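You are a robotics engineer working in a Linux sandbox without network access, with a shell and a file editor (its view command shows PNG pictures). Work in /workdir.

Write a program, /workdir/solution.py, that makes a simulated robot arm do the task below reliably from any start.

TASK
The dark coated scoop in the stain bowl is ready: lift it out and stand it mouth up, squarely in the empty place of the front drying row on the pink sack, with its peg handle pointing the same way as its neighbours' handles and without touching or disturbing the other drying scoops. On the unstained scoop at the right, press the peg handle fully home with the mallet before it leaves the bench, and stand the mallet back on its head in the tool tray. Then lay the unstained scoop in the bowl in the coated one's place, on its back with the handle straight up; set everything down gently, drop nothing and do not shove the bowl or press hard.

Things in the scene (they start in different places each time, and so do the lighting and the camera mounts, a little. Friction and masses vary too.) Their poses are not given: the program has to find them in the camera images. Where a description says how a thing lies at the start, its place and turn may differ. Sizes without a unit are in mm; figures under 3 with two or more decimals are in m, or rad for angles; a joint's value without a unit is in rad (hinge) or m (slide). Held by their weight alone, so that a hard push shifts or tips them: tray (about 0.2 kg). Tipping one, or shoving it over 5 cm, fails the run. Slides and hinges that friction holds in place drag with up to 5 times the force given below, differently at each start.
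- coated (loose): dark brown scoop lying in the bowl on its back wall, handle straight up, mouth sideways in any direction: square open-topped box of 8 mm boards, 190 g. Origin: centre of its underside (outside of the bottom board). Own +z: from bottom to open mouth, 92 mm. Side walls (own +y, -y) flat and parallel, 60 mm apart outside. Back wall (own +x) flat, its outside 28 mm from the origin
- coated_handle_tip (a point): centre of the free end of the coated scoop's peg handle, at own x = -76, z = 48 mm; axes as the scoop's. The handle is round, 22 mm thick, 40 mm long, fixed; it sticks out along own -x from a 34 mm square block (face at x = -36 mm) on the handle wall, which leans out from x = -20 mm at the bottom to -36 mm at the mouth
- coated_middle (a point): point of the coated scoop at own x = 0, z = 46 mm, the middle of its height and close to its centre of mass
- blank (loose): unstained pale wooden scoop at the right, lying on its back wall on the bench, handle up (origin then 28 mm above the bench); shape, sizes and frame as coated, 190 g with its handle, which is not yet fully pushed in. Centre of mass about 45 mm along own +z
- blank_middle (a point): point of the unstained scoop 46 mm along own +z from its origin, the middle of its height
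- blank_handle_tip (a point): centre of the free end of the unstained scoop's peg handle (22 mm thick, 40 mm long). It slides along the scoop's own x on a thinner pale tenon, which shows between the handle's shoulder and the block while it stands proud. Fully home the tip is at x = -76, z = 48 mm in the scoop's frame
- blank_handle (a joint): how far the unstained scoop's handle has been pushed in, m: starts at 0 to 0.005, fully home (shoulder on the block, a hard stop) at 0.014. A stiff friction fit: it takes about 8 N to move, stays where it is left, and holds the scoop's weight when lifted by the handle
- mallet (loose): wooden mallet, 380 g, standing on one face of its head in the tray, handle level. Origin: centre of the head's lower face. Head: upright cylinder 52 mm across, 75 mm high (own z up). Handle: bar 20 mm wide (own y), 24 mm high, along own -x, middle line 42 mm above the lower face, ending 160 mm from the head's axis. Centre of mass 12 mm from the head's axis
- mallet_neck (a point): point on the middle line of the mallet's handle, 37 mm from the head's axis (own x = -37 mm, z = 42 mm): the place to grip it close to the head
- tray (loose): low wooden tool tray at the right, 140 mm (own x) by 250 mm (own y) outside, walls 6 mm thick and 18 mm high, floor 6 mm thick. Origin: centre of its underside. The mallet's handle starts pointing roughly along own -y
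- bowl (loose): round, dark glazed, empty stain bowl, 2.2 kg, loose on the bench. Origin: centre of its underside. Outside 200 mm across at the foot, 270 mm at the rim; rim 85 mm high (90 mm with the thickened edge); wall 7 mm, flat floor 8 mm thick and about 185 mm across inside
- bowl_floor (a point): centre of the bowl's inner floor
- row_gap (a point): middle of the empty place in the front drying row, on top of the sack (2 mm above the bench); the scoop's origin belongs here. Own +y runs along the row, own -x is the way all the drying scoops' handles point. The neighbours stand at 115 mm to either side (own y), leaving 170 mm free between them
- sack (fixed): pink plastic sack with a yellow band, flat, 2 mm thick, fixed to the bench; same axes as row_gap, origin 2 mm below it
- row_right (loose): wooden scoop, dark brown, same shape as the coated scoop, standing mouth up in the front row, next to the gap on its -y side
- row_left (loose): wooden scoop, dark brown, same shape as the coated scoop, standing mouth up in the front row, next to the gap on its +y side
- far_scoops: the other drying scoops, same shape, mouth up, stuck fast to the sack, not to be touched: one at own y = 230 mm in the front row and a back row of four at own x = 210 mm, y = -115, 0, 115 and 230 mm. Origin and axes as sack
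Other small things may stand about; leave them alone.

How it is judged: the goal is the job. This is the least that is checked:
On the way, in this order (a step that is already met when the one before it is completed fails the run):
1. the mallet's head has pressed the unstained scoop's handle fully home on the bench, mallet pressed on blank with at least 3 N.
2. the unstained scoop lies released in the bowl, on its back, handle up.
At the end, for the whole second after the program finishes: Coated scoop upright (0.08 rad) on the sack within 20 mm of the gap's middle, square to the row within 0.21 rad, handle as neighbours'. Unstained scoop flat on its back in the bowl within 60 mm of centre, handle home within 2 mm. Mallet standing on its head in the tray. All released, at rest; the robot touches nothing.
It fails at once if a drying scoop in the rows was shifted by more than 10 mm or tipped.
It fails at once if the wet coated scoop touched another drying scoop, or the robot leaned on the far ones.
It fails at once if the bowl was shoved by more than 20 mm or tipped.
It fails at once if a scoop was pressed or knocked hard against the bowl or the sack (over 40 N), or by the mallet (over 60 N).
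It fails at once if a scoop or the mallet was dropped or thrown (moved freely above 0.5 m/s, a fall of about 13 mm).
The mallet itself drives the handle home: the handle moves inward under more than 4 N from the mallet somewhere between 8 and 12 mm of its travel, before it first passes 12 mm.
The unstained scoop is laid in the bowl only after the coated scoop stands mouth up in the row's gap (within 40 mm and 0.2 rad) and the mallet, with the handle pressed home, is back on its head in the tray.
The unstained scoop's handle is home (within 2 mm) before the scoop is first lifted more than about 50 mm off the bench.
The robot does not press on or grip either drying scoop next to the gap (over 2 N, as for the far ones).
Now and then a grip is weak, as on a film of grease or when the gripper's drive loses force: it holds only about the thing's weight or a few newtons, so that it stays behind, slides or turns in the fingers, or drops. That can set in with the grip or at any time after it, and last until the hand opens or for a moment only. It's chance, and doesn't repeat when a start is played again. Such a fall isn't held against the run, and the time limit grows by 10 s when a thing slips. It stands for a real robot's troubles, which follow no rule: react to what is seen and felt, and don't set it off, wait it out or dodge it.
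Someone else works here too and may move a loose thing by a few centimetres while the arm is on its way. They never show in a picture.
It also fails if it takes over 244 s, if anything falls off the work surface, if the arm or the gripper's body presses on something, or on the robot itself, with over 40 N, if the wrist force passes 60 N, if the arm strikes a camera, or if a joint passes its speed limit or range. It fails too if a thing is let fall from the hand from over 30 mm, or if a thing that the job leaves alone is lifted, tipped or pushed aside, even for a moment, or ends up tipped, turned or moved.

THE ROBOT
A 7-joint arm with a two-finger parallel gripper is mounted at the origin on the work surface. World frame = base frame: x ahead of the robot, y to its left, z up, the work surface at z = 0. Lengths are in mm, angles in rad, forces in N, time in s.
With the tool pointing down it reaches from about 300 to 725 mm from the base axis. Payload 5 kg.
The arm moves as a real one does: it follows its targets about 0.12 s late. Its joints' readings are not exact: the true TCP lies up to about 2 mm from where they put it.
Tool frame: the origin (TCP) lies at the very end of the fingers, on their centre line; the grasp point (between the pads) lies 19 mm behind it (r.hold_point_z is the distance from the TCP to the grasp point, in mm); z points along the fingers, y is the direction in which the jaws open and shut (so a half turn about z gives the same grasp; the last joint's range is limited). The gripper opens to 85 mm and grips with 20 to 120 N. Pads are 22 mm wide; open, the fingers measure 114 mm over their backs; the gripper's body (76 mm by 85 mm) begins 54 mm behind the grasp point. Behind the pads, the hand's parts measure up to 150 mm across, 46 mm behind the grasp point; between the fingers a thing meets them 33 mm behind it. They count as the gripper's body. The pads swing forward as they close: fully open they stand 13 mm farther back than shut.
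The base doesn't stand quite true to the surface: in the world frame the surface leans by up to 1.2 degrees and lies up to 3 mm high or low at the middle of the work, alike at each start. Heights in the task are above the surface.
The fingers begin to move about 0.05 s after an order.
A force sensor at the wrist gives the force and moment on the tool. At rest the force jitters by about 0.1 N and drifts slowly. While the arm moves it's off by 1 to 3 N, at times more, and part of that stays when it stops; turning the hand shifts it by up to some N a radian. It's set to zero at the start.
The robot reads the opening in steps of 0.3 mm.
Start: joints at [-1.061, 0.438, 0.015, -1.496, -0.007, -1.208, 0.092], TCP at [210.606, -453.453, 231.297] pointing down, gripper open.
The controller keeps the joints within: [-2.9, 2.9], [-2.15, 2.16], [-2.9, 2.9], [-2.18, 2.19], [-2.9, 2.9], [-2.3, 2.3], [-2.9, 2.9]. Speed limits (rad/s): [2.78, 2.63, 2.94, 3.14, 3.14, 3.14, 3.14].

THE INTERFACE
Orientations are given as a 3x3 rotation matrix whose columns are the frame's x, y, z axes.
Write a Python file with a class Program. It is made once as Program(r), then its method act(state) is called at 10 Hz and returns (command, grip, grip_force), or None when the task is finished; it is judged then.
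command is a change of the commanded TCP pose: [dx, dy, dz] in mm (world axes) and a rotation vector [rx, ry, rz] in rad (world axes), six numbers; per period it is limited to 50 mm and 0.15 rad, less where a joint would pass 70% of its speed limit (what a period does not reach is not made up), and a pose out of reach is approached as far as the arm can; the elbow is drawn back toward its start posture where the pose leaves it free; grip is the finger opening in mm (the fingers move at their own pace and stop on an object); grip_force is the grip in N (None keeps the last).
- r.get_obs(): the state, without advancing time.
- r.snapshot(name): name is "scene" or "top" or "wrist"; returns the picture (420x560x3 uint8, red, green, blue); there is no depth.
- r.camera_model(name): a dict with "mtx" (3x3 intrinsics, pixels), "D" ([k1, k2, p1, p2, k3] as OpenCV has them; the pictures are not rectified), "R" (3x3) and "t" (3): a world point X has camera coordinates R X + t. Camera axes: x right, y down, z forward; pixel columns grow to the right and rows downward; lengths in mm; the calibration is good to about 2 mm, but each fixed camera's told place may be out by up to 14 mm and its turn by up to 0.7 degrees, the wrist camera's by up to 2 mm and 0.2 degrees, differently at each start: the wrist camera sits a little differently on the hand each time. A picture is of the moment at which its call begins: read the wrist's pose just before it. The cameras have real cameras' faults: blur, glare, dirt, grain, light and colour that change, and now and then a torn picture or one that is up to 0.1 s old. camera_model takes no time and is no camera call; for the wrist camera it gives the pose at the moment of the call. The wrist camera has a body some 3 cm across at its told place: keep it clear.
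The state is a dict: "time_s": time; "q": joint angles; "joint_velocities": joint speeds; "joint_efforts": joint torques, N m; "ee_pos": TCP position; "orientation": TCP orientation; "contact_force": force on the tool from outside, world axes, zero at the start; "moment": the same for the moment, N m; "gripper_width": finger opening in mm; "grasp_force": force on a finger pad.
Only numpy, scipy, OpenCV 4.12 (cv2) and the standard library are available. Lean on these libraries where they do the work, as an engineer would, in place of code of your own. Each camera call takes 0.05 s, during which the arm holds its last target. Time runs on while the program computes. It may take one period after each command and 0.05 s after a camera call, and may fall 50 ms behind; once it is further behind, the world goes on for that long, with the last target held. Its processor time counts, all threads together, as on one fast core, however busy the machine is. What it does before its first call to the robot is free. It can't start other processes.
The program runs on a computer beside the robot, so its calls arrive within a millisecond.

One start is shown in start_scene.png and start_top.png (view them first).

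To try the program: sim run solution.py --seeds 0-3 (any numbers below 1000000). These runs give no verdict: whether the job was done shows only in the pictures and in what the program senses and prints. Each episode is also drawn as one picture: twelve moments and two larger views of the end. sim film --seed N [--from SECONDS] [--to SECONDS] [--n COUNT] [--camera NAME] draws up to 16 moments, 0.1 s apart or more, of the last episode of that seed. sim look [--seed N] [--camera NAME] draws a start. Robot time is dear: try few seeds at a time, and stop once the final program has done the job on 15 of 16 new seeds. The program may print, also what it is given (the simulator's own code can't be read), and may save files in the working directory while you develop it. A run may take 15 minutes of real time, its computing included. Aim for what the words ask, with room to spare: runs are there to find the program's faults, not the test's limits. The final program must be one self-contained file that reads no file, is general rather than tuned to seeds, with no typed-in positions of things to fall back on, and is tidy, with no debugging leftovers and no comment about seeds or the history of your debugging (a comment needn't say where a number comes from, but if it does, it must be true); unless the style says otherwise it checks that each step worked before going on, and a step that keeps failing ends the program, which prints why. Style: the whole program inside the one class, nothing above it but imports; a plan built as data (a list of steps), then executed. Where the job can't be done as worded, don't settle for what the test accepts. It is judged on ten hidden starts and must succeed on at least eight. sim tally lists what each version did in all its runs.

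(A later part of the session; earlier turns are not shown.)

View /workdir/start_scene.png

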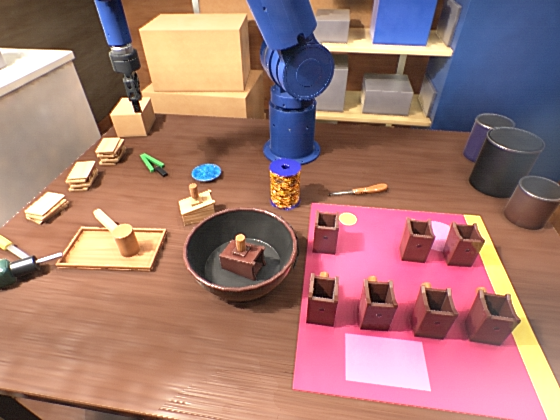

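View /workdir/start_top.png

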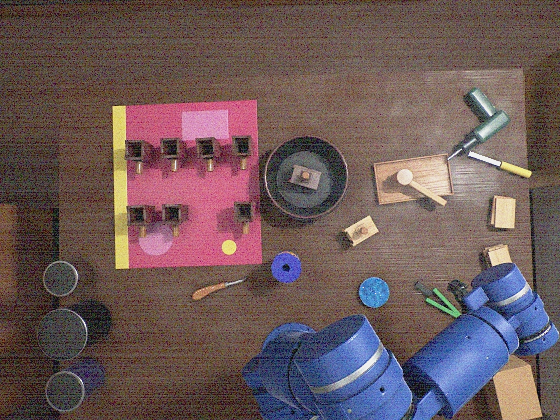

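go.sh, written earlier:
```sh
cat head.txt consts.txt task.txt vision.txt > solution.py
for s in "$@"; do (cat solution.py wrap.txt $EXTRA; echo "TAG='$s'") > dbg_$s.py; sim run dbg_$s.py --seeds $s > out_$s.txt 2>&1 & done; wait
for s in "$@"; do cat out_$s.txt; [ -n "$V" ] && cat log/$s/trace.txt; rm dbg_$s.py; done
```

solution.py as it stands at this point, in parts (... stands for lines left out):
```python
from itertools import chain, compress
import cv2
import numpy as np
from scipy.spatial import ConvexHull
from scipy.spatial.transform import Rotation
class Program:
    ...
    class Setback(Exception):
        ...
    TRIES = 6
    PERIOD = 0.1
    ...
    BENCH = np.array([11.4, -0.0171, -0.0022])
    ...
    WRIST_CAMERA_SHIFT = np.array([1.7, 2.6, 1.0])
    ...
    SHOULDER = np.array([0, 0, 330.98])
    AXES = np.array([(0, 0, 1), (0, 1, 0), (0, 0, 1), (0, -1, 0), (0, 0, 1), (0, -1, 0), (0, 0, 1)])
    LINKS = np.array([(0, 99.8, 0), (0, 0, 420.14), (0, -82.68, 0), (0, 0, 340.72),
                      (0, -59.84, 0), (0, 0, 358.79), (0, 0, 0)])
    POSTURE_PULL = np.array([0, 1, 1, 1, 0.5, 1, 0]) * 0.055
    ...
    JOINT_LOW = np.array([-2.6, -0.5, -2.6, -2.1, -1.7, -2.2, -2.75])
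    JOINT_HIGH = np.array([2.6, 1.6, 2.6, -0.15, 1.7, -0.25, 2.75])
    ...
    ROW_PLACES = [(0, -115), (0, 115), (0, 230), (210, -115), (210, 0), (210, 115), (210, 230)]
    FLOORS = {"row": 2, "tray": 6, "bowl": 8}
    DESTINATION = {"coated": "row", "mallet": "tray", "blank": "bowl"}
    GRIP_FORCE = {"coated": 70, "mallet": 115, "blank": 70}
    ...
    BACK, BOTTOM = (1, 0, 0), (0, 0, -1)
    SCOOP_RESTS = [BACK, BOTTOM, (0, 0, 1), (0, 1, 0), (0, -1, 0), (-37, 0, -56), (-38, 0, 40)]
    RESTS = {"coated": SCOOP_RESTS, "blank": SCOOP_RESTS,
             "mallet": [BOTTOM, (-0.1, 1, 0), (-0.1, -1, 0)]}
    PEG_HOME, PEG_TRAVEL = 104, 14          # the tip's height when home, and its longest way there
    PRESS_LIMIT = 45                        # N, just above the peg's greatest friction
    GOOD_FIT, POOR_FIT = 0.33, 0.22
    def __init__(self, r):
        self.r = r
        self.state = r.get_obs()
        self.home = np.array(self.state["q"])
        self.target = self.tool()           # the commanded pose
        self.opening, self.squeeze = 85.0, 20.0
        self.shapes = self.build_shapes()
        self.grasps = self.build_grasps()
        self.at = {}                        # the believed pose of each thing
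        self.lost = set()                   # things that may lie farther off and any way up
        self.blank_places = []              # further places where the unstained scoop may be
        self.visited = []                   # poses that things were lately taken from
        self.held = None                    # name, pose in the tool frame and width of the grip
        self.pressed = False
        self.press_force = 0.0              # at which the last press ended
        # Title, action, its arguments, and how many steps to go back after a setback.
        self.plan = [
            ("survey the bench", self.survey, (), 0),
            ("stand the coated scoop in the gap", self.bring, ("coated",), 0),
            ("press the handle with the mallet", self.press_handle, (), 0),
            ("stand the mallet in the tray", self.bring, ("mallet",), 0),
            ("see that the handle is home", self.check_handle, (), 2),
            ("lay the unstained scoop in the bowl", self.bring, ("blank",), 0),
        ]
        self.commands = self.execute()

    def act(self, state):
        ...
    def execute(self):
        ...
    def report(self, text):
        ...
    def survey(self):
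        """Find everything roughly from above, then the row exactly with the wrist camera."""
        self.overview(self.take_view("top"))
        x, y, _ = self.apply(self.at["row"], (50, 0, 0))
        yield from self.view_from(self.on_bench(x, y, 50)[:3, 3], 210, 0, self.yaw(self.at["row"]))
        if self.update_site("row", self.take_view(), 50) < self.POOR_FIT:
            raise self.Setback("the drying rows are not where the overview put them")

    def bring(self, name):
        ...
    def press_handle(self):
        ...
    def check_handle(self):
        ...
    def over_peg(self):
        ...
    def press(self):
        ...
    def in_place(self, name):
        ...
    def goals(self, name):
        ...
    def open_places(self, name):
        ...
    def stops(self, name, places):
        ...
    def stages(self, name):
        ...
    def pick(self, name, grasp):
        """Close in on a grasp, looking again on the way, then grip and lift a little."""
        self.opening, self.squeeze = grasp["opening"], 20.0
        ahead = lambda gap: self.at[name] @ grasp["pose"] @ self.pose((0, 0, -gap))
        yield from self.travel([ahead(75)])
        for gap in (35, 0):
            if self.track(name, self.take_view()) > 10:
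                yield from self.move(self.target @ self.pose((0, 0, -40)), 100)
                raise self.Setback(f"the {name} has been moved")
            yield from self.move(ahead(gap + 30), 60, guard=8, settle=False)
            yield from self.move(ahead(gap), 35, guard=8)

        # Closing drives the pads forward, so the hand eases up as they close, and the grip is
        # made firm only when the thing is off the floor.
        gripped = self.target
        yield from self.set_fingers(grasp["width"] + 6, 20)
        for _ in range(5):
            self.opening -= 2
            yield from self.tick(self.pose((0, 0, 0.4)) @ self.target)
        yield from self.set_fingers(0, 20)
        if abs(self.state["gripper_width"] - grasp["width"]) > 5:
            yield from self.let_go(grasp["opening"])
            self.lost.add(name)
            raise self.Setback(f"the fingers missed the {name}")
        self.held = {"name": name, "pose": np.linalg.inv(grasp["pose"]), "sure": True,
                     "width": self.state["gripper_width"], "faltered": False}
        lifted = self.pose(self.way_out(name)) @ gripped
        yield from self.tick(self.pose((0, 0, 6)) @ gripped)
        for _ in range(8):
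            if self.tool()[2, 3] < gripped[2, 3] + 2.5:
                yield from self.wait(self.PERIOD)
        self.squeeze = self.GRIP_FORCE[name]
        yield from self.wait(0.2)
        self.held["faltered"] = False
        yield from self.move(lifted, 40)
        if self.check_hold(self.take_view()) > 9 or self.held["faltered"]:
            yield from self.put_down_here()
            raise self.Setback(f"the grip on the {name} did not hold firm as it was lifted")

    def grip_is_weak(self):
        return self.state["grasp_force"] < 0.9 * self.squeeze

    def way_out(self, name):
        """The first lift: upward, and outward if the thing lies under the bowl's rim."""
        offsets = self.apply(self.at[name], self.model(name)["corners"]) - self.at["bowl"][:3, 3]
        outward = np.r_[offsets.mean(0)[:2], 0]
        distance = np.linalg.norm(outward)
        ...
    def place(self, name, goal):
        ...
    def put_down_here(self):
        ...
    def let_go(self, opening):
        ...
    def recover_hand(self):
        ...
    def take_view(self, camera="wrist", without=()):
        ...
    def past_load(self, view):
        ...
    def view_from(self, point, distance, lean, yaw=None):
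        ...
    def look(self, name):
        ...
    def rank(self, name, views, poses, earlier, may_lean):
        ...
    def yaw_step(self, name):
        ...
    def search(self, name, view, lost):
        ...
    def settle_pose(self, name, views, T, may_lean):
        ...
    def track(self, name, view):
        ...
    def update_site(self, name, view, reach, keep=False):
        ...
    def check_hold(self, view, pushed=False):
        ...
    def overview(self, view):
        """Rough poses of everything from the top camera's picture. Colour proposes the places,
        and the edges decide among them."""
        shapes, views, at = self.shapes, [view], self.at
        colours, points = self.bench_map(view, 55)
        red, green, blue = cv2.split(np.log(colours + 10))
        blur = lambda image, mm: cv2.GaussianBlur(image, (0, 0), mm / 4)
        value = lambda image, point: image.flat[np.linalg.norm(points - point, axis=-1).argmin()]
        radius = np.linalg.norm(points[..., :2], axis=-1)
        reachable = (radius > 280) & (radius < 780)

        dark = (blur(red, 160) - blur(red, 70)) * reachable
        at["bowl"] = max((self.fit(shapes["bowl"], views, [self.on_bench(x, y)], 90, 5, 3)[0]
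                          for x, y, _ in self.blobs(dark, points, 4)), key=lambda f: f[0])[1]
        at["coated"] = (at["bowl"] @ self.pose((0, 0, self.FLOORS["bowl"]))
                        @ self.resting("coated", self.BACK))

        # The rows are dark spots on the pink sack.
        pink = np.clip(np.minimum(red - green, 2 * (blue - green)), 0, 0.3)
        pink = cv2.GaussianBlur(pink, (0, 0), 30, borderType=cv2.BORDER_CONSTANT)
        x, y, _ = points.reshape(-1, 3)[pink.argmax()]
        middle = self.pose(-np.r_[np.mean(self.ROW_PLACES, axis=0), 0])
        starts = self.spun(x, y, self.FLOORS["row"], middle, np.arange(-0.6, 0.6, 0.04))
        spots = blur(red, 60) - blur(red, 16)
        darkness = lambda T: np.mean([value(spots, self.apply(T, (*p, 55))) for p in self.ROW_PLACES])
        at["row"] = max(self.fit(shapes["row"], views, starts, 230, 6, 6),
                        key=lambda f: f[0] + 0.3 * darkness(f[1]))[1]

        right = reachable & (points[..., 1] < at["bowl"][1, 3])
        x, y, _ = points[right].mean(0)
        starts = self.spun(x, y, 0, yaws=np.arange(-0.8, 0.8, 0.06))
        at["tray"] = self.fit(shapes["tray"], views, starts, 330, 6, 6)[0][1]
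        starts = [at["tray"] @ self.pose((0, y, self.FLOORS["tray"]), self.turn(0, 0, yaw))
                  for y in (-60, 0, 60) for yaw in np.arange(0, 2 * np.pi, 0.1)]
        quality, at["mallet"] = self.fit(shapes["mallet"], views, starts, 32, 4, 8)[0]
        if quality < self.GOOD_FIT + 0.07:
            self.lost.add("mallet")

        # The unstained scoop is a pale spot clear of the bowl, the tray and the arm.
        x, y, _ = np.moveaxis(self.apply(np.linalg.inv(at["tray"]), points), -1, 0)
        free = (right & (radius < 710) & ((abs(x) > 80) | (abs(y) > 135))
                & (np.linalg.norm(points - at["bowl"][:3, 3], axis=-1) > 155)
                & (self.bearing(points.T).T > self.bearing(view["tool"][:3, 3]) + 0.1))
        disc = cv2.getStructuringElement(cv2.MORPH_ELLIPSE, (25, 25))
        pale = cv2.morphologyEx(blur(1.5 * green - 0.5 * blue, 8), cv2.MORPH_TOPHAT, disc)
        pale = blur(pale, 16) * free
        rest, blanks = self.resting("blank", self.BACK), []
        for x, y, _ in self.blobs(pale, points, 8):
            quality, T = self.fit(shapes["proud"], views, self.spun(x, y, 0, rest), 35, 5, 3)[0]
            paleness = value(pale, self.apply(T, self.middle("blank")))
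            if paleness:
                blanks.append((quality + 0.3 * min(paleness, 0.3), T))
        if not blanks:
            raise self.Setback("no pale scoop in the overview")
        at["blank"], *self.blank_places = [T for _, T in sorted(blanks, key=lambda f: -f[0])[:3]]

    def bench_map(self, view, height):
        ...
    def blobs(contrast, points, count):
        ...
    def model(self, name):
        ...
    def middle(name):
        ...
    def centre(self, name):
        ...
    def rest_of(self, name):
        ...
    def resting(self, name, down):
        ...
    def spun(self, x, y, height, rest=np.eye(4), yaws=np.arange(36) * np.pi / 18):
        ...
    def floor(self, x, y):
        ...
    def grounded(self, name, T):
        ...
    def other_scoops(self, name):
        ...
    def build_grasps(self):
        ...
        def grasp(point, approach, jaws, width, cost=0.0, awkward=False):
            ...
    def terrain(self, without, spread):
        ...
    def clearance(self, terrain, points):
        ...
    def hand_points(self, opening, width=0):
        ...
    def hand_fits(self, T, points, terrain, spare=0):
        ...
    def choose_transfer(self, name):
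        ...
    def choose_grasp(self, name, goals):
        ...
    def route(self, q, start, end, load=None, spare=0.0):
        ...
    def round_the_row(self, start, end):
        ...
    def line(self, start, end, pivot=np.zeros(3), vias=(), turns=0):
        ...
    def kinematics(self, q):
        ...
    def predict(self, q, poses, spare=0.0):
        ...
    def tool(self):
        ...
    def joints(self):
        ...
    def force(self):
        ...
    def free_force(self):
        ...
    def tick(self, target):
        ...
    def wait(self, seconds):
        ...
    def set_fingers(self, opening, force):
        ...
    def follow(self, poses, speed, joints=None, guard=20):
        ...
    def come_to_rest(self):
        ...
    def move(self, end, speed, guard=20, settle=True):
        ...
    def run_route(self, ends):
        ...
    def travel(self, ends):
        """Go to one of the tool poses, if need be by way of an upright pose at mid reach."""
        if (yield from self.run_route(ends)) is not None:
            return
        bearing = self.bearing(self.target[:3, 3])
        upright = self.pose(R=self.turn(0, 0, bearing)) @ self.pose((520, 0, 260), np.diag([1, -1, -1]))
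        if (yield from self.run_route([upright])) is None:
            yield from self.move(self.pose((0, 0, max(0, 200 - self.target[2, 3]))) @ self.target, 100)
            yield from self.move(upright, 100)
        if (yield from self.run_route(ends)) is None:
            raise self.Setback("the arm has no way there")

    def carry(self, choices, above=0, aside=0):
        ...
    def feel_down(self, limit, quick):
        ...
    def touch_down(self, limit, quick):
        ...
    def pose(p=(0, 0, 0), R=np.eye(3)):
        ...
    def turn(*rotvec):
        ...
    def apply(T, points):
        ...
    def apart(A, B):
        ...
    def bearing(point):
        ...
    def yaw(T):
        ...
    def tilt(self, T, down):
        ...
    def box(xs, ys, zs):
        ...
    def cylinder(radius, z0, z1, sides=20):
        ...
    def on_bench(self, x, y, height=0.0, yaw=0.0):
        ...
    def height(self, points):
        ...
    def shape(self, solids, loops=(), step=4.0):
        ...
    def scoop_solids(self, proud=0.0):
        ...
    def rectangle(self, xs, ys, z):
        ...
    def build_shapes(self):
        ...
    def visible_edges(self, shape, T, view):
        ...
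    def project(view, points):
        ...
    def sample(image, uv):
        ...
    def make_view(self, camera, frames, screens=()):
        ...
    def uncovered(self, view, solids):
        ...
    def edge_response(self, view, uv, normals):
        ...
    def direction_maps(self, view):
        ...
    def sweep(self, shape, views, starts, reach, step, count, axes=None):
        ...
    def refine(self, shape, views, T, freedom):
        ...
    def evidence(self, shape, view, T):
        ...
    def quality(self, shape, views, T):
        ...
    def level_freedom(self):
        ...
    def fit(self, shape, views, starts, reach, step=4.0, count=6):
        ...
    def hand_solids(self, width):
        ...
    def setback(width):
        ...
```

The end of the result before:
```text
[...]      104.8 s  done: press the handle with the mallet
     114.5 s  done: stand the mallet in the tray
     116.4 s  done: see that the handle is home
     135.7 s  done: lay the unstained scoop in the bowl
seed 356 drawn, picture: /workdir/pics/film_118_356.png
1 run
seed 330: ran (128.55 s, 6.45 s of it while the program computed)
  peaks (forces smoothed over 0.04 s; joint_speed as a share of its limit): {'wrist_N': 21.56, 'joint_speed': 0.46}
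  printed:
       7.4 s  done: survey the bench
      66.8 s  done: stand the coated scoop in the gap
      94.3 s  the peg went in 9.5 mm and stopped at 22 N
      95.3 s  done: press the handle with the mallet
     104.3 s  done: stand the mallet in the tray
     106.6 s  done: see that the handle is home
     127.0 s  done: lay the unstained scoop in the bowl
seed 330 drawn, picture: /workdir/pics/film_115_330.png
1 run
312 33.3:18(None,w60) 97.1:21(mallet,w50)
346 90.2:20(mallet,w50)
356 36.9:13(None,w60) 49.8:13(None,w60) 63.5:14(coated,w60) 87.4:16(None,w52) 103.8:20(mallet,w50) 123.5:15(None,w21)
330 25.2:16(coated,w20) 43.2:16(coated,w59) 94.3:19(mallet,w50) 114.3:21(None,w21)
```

```bash
cd /workdir && awk 'length>100{print FILENAME":"FNR": "length}' solution.py; python3 -m pyflakes solution.py 2>&1 | head; python3 - <<'E'
import re
s=open('solution.py').read()
for n in re.findall(r'def (\w+)',s)+re.findall(r'\b([A-Z][A-Z_]{2,})\b',s):
    if len(re.findall(r'\b'+n+r'\b',s))<2: print('unused',n)
E
grep -n -iE "seed|debug|todo" solution.py; awk 'length>100' solution.py; wc -l solution.py
```

```text
solution.py:432: 102
solution.py:502: 104
solution.py:508: 104
solution.py:570: 102
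solution.py:833: 102
solution.py:835: 102
solution.py:977: 104
solution.py:979: 103
solution.py:1115: 101
unused __init__
unused act
unused BORDER_CONSTANT
unused MORPH_TOPHAT
unused INTER_LINEAR
unused TCP
                if len(views) == 1 and np.linalg.norm(self.centre(name) - self.at[site][:3, 3]) < 120:
            self.at[name] = self.pose((0, 0, self.height(old[:3, 3]) - self.height(stay[:3, 3]))) @ stay
        spread = {"bowl": [0], "tray": np.arange(-0.3, 0.31, 0.05), "row": np.arange(-0.08, 0.09, 0.02)}
        darkness = lambda T: np.mean([value(spots, self.apply(T, (*p, 55))) for p in self.ROW_PLACES])
        share = np.linspace(0, 1, 2 + int(max(way[-1] / 20, (swing.magnitude() + abs(twist)) / 0.12)))
        turned = (Rotation.from_rotvec(np.outer(share, swing.as_rotvec())).as_matrix() @ start[:3, :3]
        upright = self.pose(R=self.turn(0, 0, bearing)) @ self.pose((520, 0, 260), np.diag([1, -1, -1]))
            yield from self.move(self.pose((0, 0, max(0, 200 - self.target[2, 3]))) @ self.target, 100)
        solids = [np.vstack([self.box((-20, 28), sides, (0,)), self.box((-35.5, 28), sides, (91,))]),
1335 solution.py
```

```bash
cd /workdir && export OMP_NUM_THREADS=1 && cat > pa.py <<'E'
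def edit(f,pairs):
    s=open(f).read()
    for a,b in pairs:
        assert s.count(a)==1,a
        s=s.replace(a,b)
    open(f,'w').write(s)
edit('task.txt',[
('''                if len(views) == 1 and np.linalg.norm(self.centre(name) - self.at[site][:3, 3]) < 120:
''','''                inside = np.linalg.norm(self.centre(name) - self.at[site][:3, 3]) < 120
                if inside and len(views) == 1:
'''),
('''            self.at[name] = self.pose((0, 0, self.height(old[:3, 3]) - self.height(stay[:3, 3]))) @ stay
''','''            drift = self.height(stay[:3, 3]) - self.height(old[:3, 3])
            self.at[name] = self.pose((0, 0, -drift)) @ stay
'''),
('''np.arange(-0.3, 0.31, 0.05), "row"''','''np.arange(-0.3, 0.31, 0.05),
                  "row"'''),
('''        darkness = lambda T: np.mean([value(spots, self.apply(T, (*p, 55))) for p in self.ROW_PLACES])
''','''        darkness = lambda T: np.mean([value(spots, self.apply(T, (*place, 55)))
                                      for place in self.ROW_PLACES])
'''),
('''        share = np.linspace(0, 1, 2 + int(max(way[-1] / 20, (swing.magnitude() + abs(twist)) / 0.12)))
''','''        count = 2 + int(max(way[-1] / 20, (swing.magnitude() + abs(twist)) / 0.12))
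        share = np.linspace(0, 1, count)
'''),
('''.as_matrix() @ start[:3, :3]
                  @ Rotation''','''.as_matrix()
                  @ start[:3, :3] @ Rotation'''),
('''        bearing = self.bearing(self.target[:3, 3])
        upright = self.pose(R=self.turn(0, 0, bearing)) @ self.pose((520, 0, 260), np.diag([1, -1, -1]))
''','''        upright = (self.pose(R=self.turn(0, 0, self.bearing(self.target[:3, 3])))
                   @ self.pose((520, 0, 260), np.diag([1, -1, -1])))
'''),
('''            yield from self.move(self.pose((0, 0, max(0, 200 - self.target[2, 3]))) @ self.target, 100)
''','''            rise = max(0, 200 - self.target[2, 3])
            yield from self.move(self.pose((0, 0, rise)) @ self.target, 100)
'''),
('''        self.overview(self.take_view("top"))
''','''        if self.apart(self.target, self.parked)[0] > 10:
            yield from self.travel([self.parked])
        self.overview(self.take_view("top"))
'''),
('self.bearing(view["tool"][:3, 3]) + 0.1','self.bearing(self.parked[:3, 3]) + 0.1'),
('''        # Closing drives''','''        # Closing drives'''),
('''    def grip_is_weak(self):
''','''    def grip_is_weak(self):
        """Whether the pads press clearly less than they are told to."""
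'''),
])
edit('vision.txt',[('''(0,)), self.box((-35.5, 28), sides, (91,))]),''','''(0,)),
                             self.box((-35.5, 28), sides, (91,))]),''')])
edit('consts.txt',[('''        self.target = self.tool()           # the commanded pose
''','''        self.parked = self.tool()           # here the arm hides nothing from the top camera
        self.target = self.tool()           # the commanded pose
'''),('# name, pose in the tool frame and width of the grip','# name, pose in the tool frame and state of the grip')])
E
python3 pa.py; bash go.sh; awk 'length>100' solution.py; cp solution.py final_a.py; md5sum solution.py
for s in 200 201 202 203; do sim run solution.py --seeds $s > f_$s.txt 2>&1 & done; wait; cat f_20[0-3].txt
```

```text
                  @ start[:3, :3] @ Rotation.from_rotvec(np.outer(share, (0, 0, twist))).as_matrix())
08918ecb95632d2580ac6986a5bc4681  solution.py
seed 200: ran (112.79 s, 3.94 s of it while the program computed)
  peaks (forces smoothed over 0.04 s; joint_speed as a share of its limit): {'wrist_N': 19.43, 'joint_speed': 0.42}
  printed:
       5.9 s  done: survey the bench
      49.2 s  done: stand the coated scoop in the gap
      78.1 s  the peg went in 11.3 mm and stopped at 23 N
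      79.0 s  done: press the handle with the mallet
      89.7 s  done: stand the mallet in the tray
      92.4 s  done: see that the handle is home
     111.3 s  done: lay the unstained scoop in the bowl
seed 200 drawn, picture: /workdir/pics/film_122_200.png
1 run
seed 201: ran (114.16 s, 4.31 s of it while the program computed)
  peaks (forces smoothed over 0.04 s; joint_speed as a share of its limit): {'wrist_N': 24.66, 'joint_speed': 0.46}
  printed:
       5.9 s  done: survey the bench
      51.1 s  done: stand the coated scoop in the gap
      80.5 s  the peg went in 12.5 mm and stopped at 24 N
      81.4 s  done: press the handle with the mallet
      91.2 s  done: stand the mallet in the tray
      93.6 s  done: see that the handle is home
     112.5 s  done: lay the unstained scoop in the bowl
seed 201 drawn, picture: /workdir/pics/film_121_201.png
1 run
seed 202: ran (112.81 s, 4.66 s of it while the program computed)
  peaks (forces smoothed over 0.04 s; joint_speed as a share of its limit): {'wrist_N': 20.02, 'joint_speed': 0.43}
  printed:
       6.3 s  done: survey the bench
      50.7 s  done: stand the coated scoop in the gap
      79.6 s  the peg went in 14.0 mm and stopped at 23 N
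      80.5 s  done: press the handle with the mallet
      89.9 s  done: stand the mallet in the tray
      92.0 s  done: see that the handle is home
     111.2 s  done: lay the unstained scoop in the bowl
seed 202 drawn, picture: /workdir/pics/film_119_202.png
1 run
seed 203: ran (135.56 s, 5.76 s of it while the program computed)
  peaks (forces smoothed over 0.04 s; joint_speed as a share of its limit): {'wrist_N': 21.65, 'joint_speed': 0.47}; upsets: ['blank was moved 23 mm at 41.2 s']
  printed:
       6.5 s  done: survey the bench
      66.9 s  done: stand the coated scoop in the gap
      99.9 s  the peg went in 12.7 mm and stopped at 25 N
     100.8 s  done: press the handle with the mallet
     111.8 s  done: stand the mallet in the tray
     114.4 s  done: see that the handle is home
     134.0 s  done: lay the unstained scoop in the bowl
seed 203 drawn, picture: /workdir/pics/film_120_203.png
1 run
```

View /workdir/pics/film_122_200.png

```bash
cd /workdir && for s in 204 205 206 207; do sim run solution.py --seeds $s > f_$s.txt 2>&1 & done; wait; cat f_20[4-7].txt; python3 -c "
import cv2; print(cv2.imread('pics/film_122_200.png').shape)"
```

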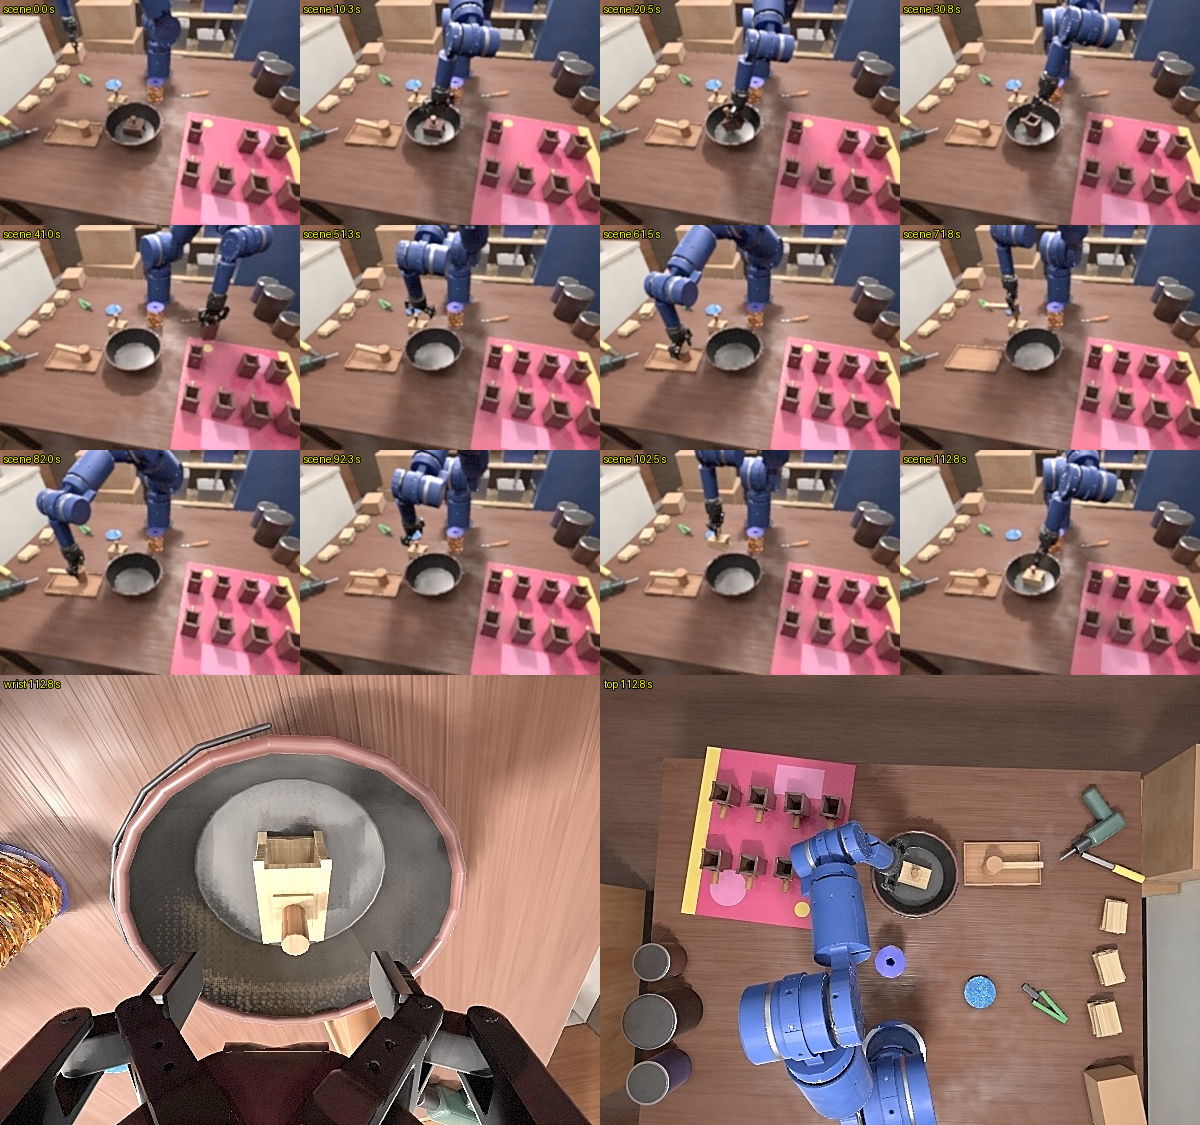

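```text
seed 204: ran (127.51 s, 5.21 s of it while the program computed)
  peaks (forces smoothed over 0.04 s; joint_speed as a share of its limit): {'wrist_N': 20.09, 'joint_speed': 0.42}
  printed:
       6.4 s  done: survey the bench
      64.0 s  done: stand the coated scoop in the gap
      92.0 s  the peg went in 12.0 mm and stopped at 23 N
      93.0 s  done: press the handle with the mallet
     103.3 s  done: stand the mallet in the tray
     105.8 s  done: see that the handle is home
     126.0 s  done: lay the unstained scoop in the bowl
seed 204 drawn, picture: /workdir/pics/film_126_204.png
1 run
seed 205: ran (127.79 s, 4.59 s of it while the program computed)
  peaks (forces smoothed over 0.04 s; joint_speed as a share of its limit): {'wrist_N': 23.09, 'joint_speed': 0.45}; upsets: ['blank was moved 21 mm at 2.3 s']
  printed:
       6.0 s  done: survey the bench
      66.5 s  done: stand the coated scoop in the gap
      94.0 s  the peg went in 10.4 mm and stopped at 24 N
      95.1 s  done: press the handle with the mallet
     104.6 s  done: stand the mallet in the tray
     106.7 s  done: see that the handle is home
     126.2 s  done: lay the unstained scoop in the bowl
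seed 205 drawn, picture: /workdir/pics/film_124_205.png
1 run
seed 206: ran (140.82 s, 6.27 s of it while the program computed)
  peaks (forces smoothed over 0.04 s; joint_speed as a share of its limit): {'wrist_N': 19.25, 'joint_speed': 0.46}; upsets: ['blank was moved 22 mm at 78.0 s']
  printed:
       6.6 s  done: survey the bench
      21.8 s  setback (stand the coated scoop in the gap): the grip on the coated did not hold firm as it was lifted
      75.9 s  done: stand the coated scoop in the gap
     103.5 s  the peg went in 12.0 mm and stopped at 22 N
     104.4 s  done: press the handle with the mallet
     115.0 s  done: stand the mallet in the tray
     119.6 s  done: see that the handle is home
     139.3 s  done: lay the unstained scoop in the bowl
seed 206 drawn, picture: /workdir/pics/film_123_206.png
1 run
seed 207: ran (130.79 s, 4.09 s of it while the program computed)
  peaks (forces smoothed over 0.04 s; joint_speed as a share of its limit): {'wrist_N': 18.09, 'joint_speed': 0.37}; upsets: ['blank was moved 16 mm at 2.4 s']
  printed:
       5.8 s  done: survey the bench
      68.0 s  done: stand the coated scoop in the gap
      96.1 s  the peg went in 11.4 mm and stopped at 21 N
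      97.1 s  done: press the handle with the mallet
     107.3 s  done: stand the mallet in the tray
     109.9 s  done: see that the handle is home
     129.2 s  done: lay the unstained scoop in the bowl
seed 207 drawn, picture: /workdir/pics/film_125_207.png
1 run
(1125, 1200, 3)
```

```bash
cd /workdir && for s in 208 209 210 211; do sim run solution.py --seeds $s > f_$s.txt 2>&1 & done; wait; cat f_208.txt f_209.txt f_21[01].txt
```

```text
seed 208: ran (125.52 s, 5.72 s of it while the program computed)
  peaks (forces smoothed over 0.04 s; joint_speed as a share of its limit): {'wrist_N': 18.12, 'joint_speed': 0.47}
  printed:
       6.6 s  done: survey the bench
      63.8 s  done: stand the coated scoop in the gap
      92.0 s  the peg went in 9.9 mm and stopped at 20 N
      93.0 s  done: press the handle with the mallet
     102.1 s  done: stand the mallet in the tray
     104.7 s  done: see that the handle is home
     124.0 s  done: lay the unstained scoop in the bowl
seed 208 drawn, picture: /workdir/pics/film_130_208.png
1 run
seed 209: ran (119.34 s, 4.89 s of it while the program computed)
  peaks (forces smoothed over 0.04 s; joint_speed as a share of its limit): {'wrist_N': 19.66, 'joint_speed': 0.42}
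  printed:
       6.1 s  done: survey the bench
      52.4 s  done: stand the coated scoop in the gap
      86.6 s  the peg went in 10.5 mm and stopped at 22 N
      87.4 s  done: press the handle with the mallet
      96.0 s  done: stand the mallet in the tray
      98.4 s  done: see that the handle is home
     117.8 s  done: lay the unstained scoop in the bowl
seed 209 drawn, picture: /workdir/pics/film_127_209.png
1 run
seed 210: ran (113.06 s, 6.01 s of it while the program computed)
  peaks (forces smoothed over 0.04 s; joint_speed as a share of its limit): {'wrist_N': 19.85, 'joint_speed': 0.47}; upsets: ['blank was moved 23 mm at 54.1 s']
  printed:
       7.0 s  done: survey the bench
      51.1 s  done: stand the coated scoop in the gap
      80.0 s  the peg went in 13.2 mm and stopped at 23 N
      81.0 s  done: press the handle with the mallet
      89.7 s  done: stand the mallet in the tray
      91.5 s  done: see that the handle is home
     111.5 s  done: lay the unstained scoop in the bowl
seed 210 drawn, picture: /workdir/pics/film_129_210.png
1 run
seed 211: ran (129.38 s, 6.33 s of it while the program computed)
  peaks (forces smoothed over 0.04 s; joint_speed as a share of its limit): {'wrist_N': 16.6, 'joint_speed': 0.47}; upsets: ['blank was moved 22 mm at 66.3 s']
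  printed:
       6.4 s  done: survey the bench
      64.5 s  done: stand the coated scoop in the gap
      91.6 s  the peg went in 11.5 mm and stopped at 22 N
      92.5 s  done: press the handle with the mallet
     102.4 s  done: stand the mallet in the tray
     107.1 s  done: see that the handle is home
     127.8 s  done: lay the unstained scoop in the bowl
seed 211 drawn, picture: /workdir/pics/film_128_211.png
1 run
```

```bash
cd /workdir && for s in 212 213 214 215; do sim run solution.py --seeds $s > f_$s.txt 2>&1 & done; wait; cat f_21[2-5].txt
cat > ends.py <<'E'
import cv2,glob,numpy as np
for name,seeds in (('e1.png',range(200,208)),('e2.png',range(208,216))):
    ims=[]
    for s in seeds:
        im=cv2.imread(glob.glob(f'pics/film_*_{s}.png')[-1])
        a=np.hstack([cv2.resize(im[675:,:600],(360,270),interpolation=cv2.INTER_AREA),cv2.resize(im[530:675,900:],(558,270),interpolation=cv2.INTER_CUBIC)]); cv2.putText(a,str(s),(370,25),0,.8,(0,255,255),2); ims.append(a)
    cv2.imwrite(name,np.vstack([np.hstack(ims[i:i+2]) for i in range(0,8,2)]))
E
python3 ends.py
```

View /workdir/e1.png

View /workdir/e2.png

```text
seed 212: ran (141.47 s, 5.82 s of it while the program computed)
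  peaks (forces smoothed over 0.04 s; joint_speed as a share of its limit): {'wrist_N': 19.67, 'joint_speed': 0.45}
  printed:
       6.0 s  done: survey the bench
      71.9 s  done: stand the coated scoop in the gap
     103.3 s  the peg went in 13.2 mm and stopped at 22 N
     104.3 s  done: press the handle with the mallet
     115.1 s  done: stand the mallet in the tray
     118.6 s  done: see that the handle is home
     139.9 s  done: lay the unstained scoop in the bowl
seed 212 drawn, picture: /workdir/pics/film_132_212.png
1 run
seed 213: ran (150.61 s, 8.21 s of it while the program computed)
  peaks (forces smoothed over 0.04 s; joint_speed as a share of its limit): {'wrist_N': 21.54, 'joint_speed': 0.46}
  printed:
       6.4 s  done: survey the bench
      16.1 s  the coated has slipped by 17 mm and 0.01 rad
      18.9 s  the coated has slipped by 7 mm and 0.01 rad
      20.4 s  setback (stand the coated scoop in the gap): the grip on the coated did not hold firm as it was lifted
      81.3 s  done: stand the coated scoop in the gap
     115.1 s  the peg went in 9.3 mm and stopped at 24 N
     116.2 s  done: press the handle with the mallet
     126.6 s  done: stand the mallet in the tray
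     129.3 s  done: see that the handle is home
     149.1 s  done: lay the unstained scoop in the bowl
seed 213 drawn, picture: /workdir/pics/film_133_213.png
1 run
seed 214: ran (146.25 s, 5.85 s of it while the program computed)
  peaks (forces smoothed over 0.04 s; joint_speed as a share of its limit): {'wrist_N': 18.3, 'joint_speed': 0.48}; upsets: ['blank was moved 24 mm at 2.5 s']
  printed:
       6.2 s  done: survey the bench
      40.1 s  setback (stand the coated scoop in the gap): the grip on the coated did not hold firm as it was lifted
      84.2 s  done: stand the coated scoop in the gap
     111.5 s  the peg went in 10.6 mm and stopped at 23 N
     112.5 s  done: press the handle with the mallet
     121.8 s  done: stand the mallet in the tray
     124.1 s  done: see that the handle is home
     144.6 s  done: lay the unstained scoop in the bowl
seed 214 drawn, picture: /workdir/pics/film_134_214.png
1 run
seed 215: ran (166.06 s, 5.76 s of it while the program computed)
  peaks (forces smoothed over 0.04 s; joint_speed as a share of its limit): {'wrist_N': 43.92, 'joint_speed': 0.46}; upsets: ['blank was moved 25 mm at 2.7 s']
  printed:
       6.5 s  done: survey the bench
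      66.8 s  done: stand the coated scoop in the gap
      97.0 s  setback (press the handle with the mallet): the mallet met no hard stop
     132.0 s  the peg went in 0.3 mm and stopped at 46 N
     133.0 s  done: press the handle with the mallet
     143.0 s  done: stand the mallet in the tray
     145.4 s  done: see that the handle is home
     164.5 s  done: lay the unstained scoop in the bowl
seed 215 drawn, picture: /workdir/pics/film_131_215.png
1 run
```

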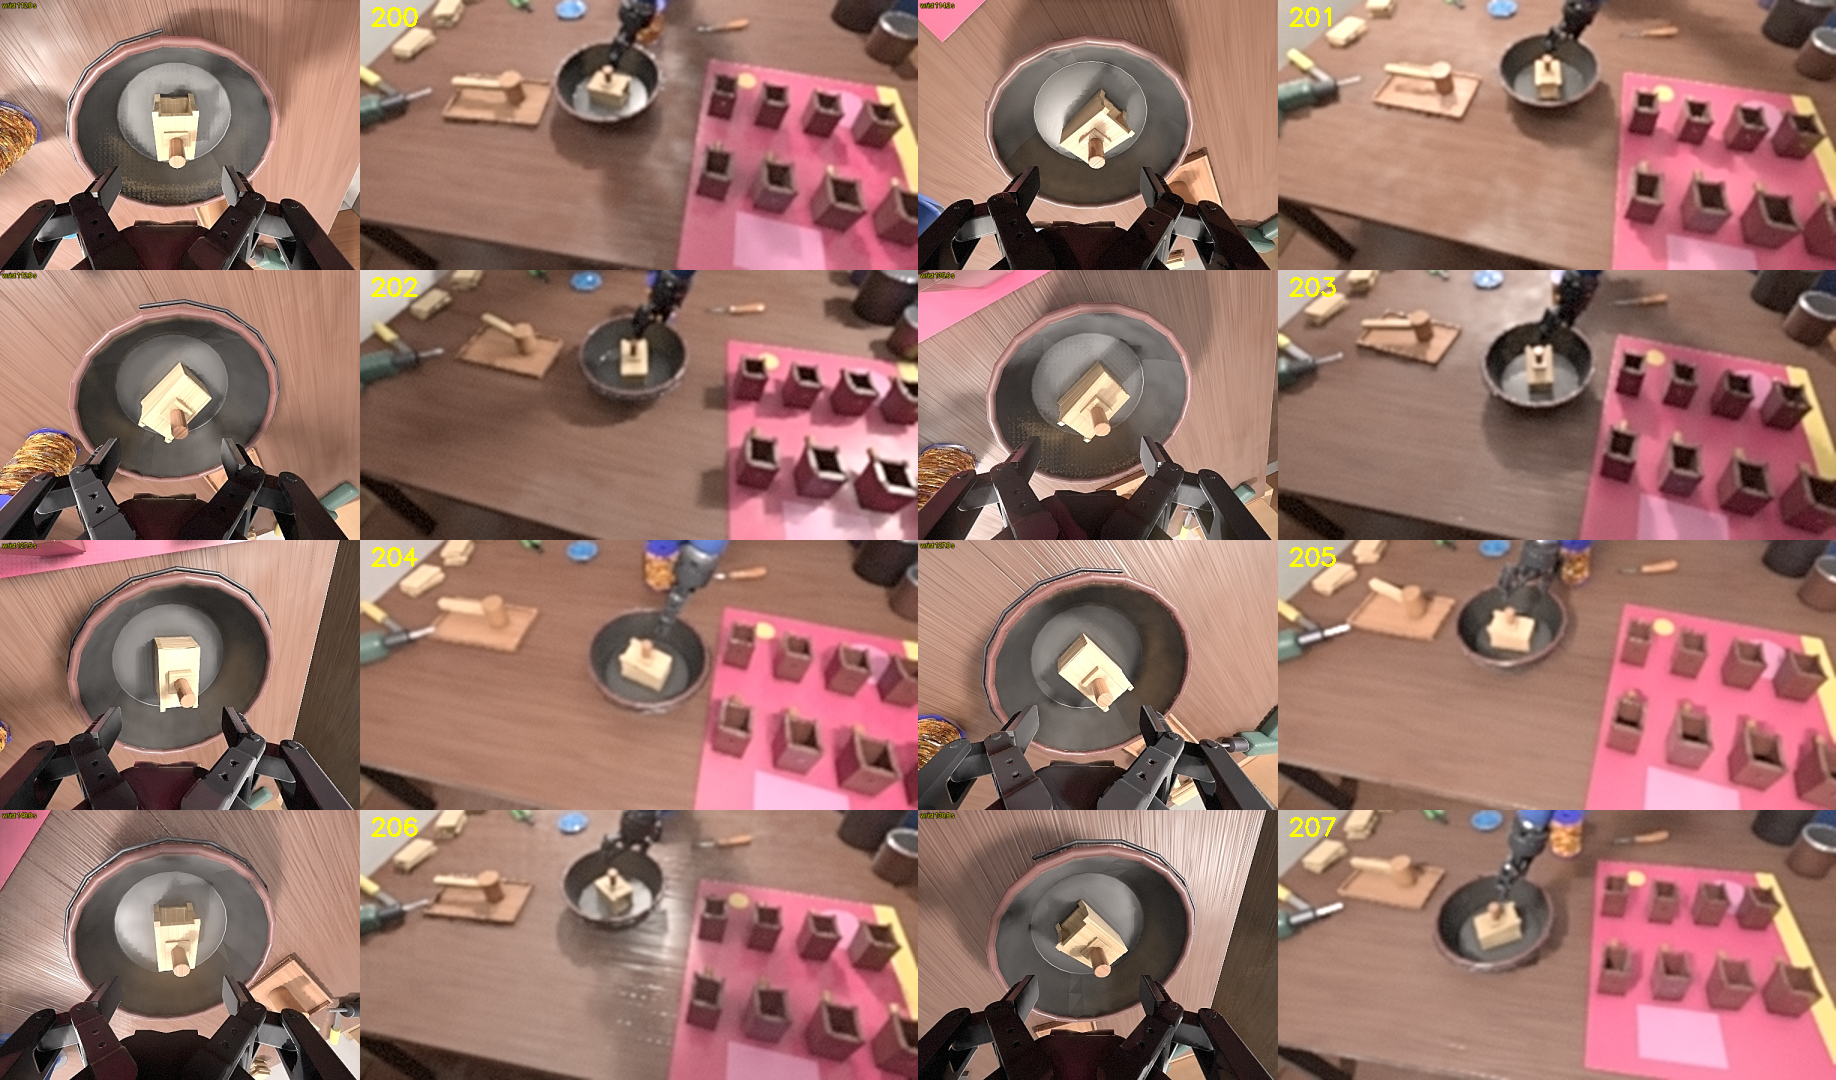

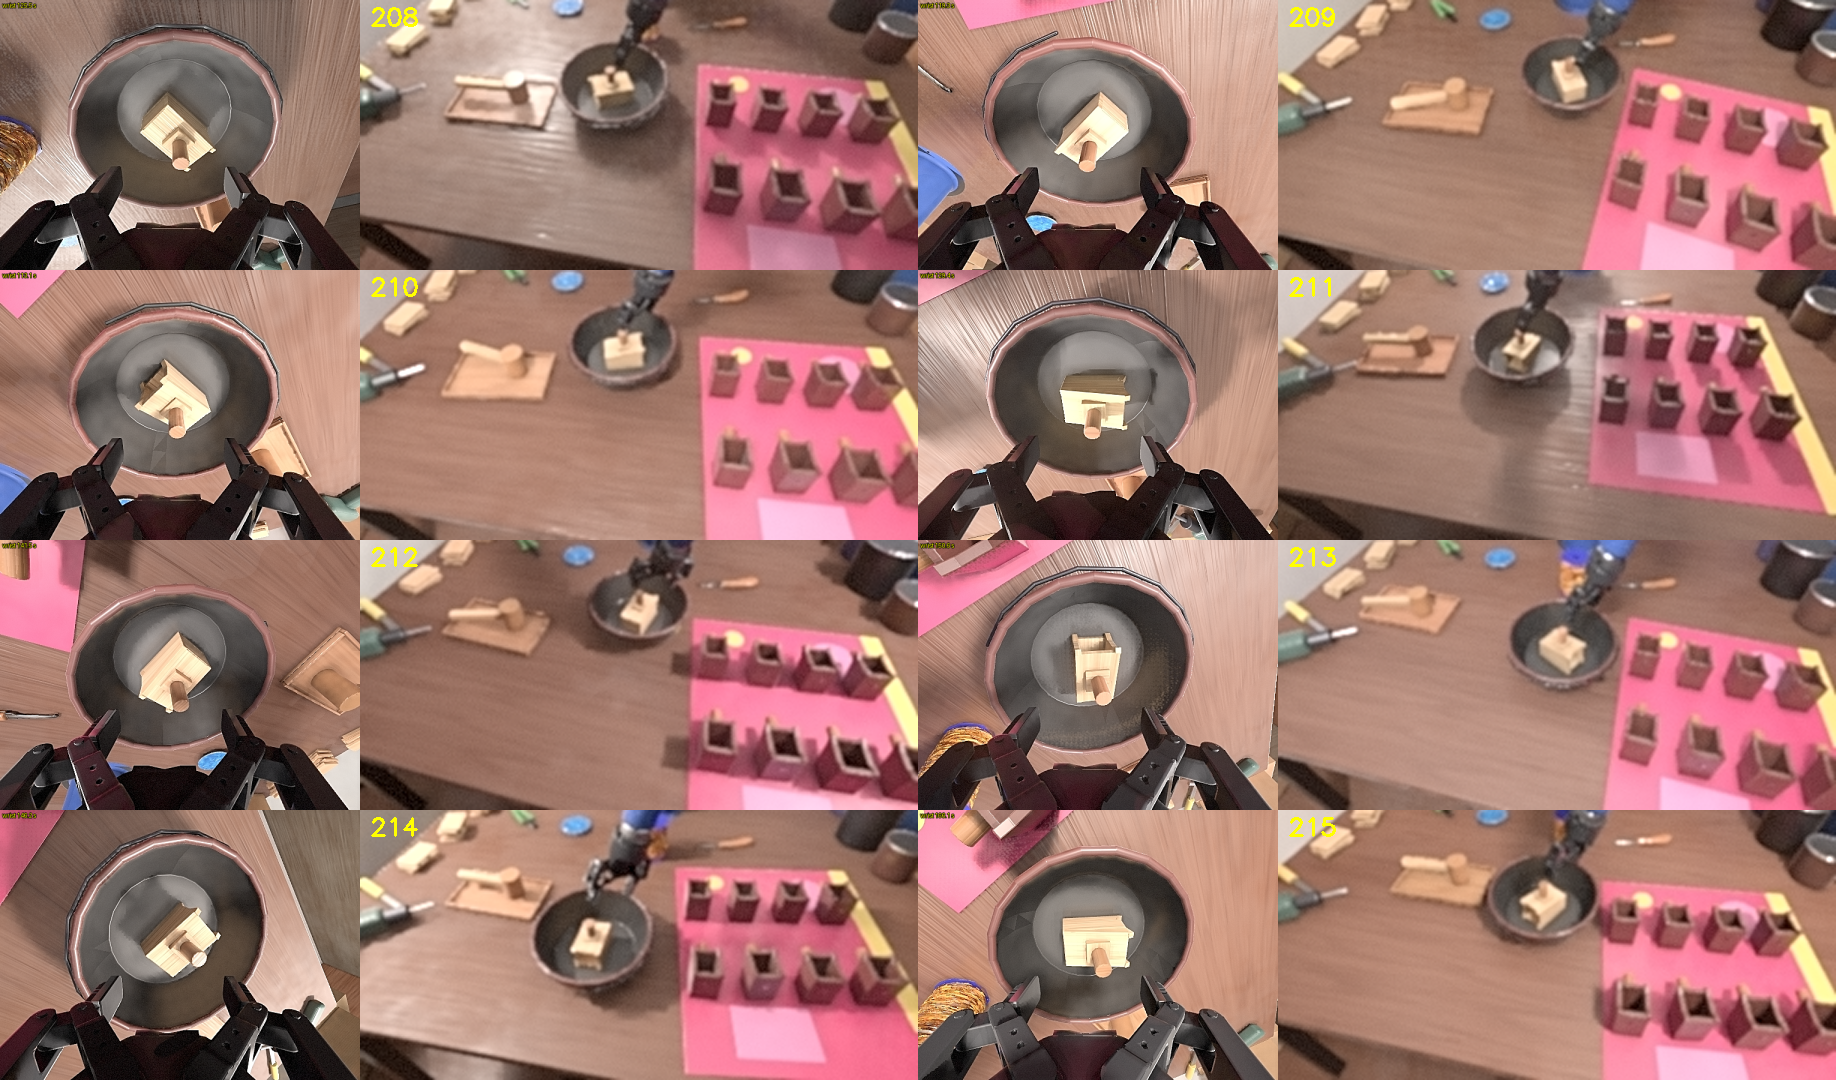

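```bash
cd /workdir && sim film --seed 215 --from 86 --to 97 --n 8 --camera wrist; sim tally | tail -25; md5sum solution.py final_a.py
```

```text
picture: /workdir/pics/part_1_215.png
versions 1-28: 107 runs
version 29, dbg_106.py: 1 runs, on seeds 106; peak wrist force 21 N, highest fall 0 mm, largest shift of a thing to be left alone 0 mm
version 30, dbg_105.py: 1 runs, on seeds 105; peak wrist force 20 N, highest fall 0 mm, largest shift of a thing to be left alone 0 mm
version 31, dbg_104.py: 1 runs, on seeds 104; peak wrist force 15 N, highest fall 0 mm, largest shift of a thing to be left alone 0 mm
version 32, dbg_307.py: 1 runs, on seeds 307; peak wrist force 20 N, highest fall 0 mm, largest shift of a thing to be left alone 0 mm
version 33, dbg_104.py: 1 runs, on seeds 104; peak wrist force 19 N, highest fall 0 mm, largest shift of a thing to be left alone 0 mm
version 34, dbg_329.py: 1 runs, on seeds 329; peak wrist force 21 N, highest fall 1 mm, largest shift of a thing to be left alone 0 mm
version 35, dbg_312.py: 1 runs, on seeds 312; peak wrist force 21 N, highest fall 2 mm, largest shift of a thing to be left alone 0 mm
version 36, dbg_330.py: 1 runs, on seeds 330; peak wrist force 22 N, highest fall 0 mm, largest shift of a thing to be left alone 0 mm
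version 37, dbg_346.py: 1 runs, on seeds 346; peak wrist force 20 N, highest fall 0 mm, largest shift of a thing to be left alone 0 mm
version 38, dbg_312.py: 1 runs, on seeds 312; peak wrist force 21 N, highest fall 0 mm, largest shift of a thing to be left alone 0 mm
version 39, dbg_356.py: 1 runs, on seeds 356; peak wrist force 20 N, highest fall 0 mm, largest shift of a thing to be left alone 0 mm
version 40, solution.py as it stands: 16 runs, on seeds 200-215; peak wrist force 44 N, highest fall 0 mm, largest shift of a thing to be left alone 0 mm
08918ecb95632d2580ac6986a5bc4681  solution.py
08918ecb95632d2580ac6986a5bc4681  final_a.py
```

View /workdir/pics/part_1_215.png

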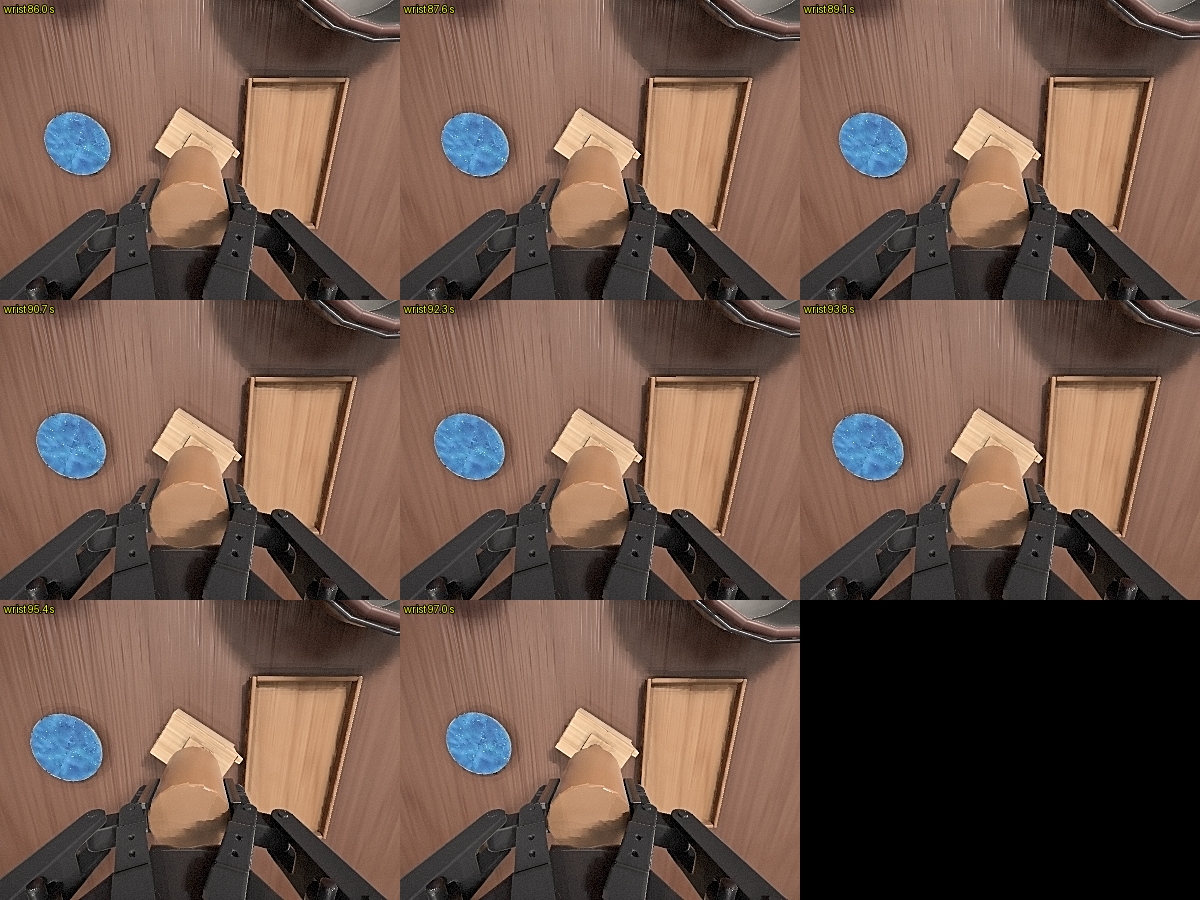

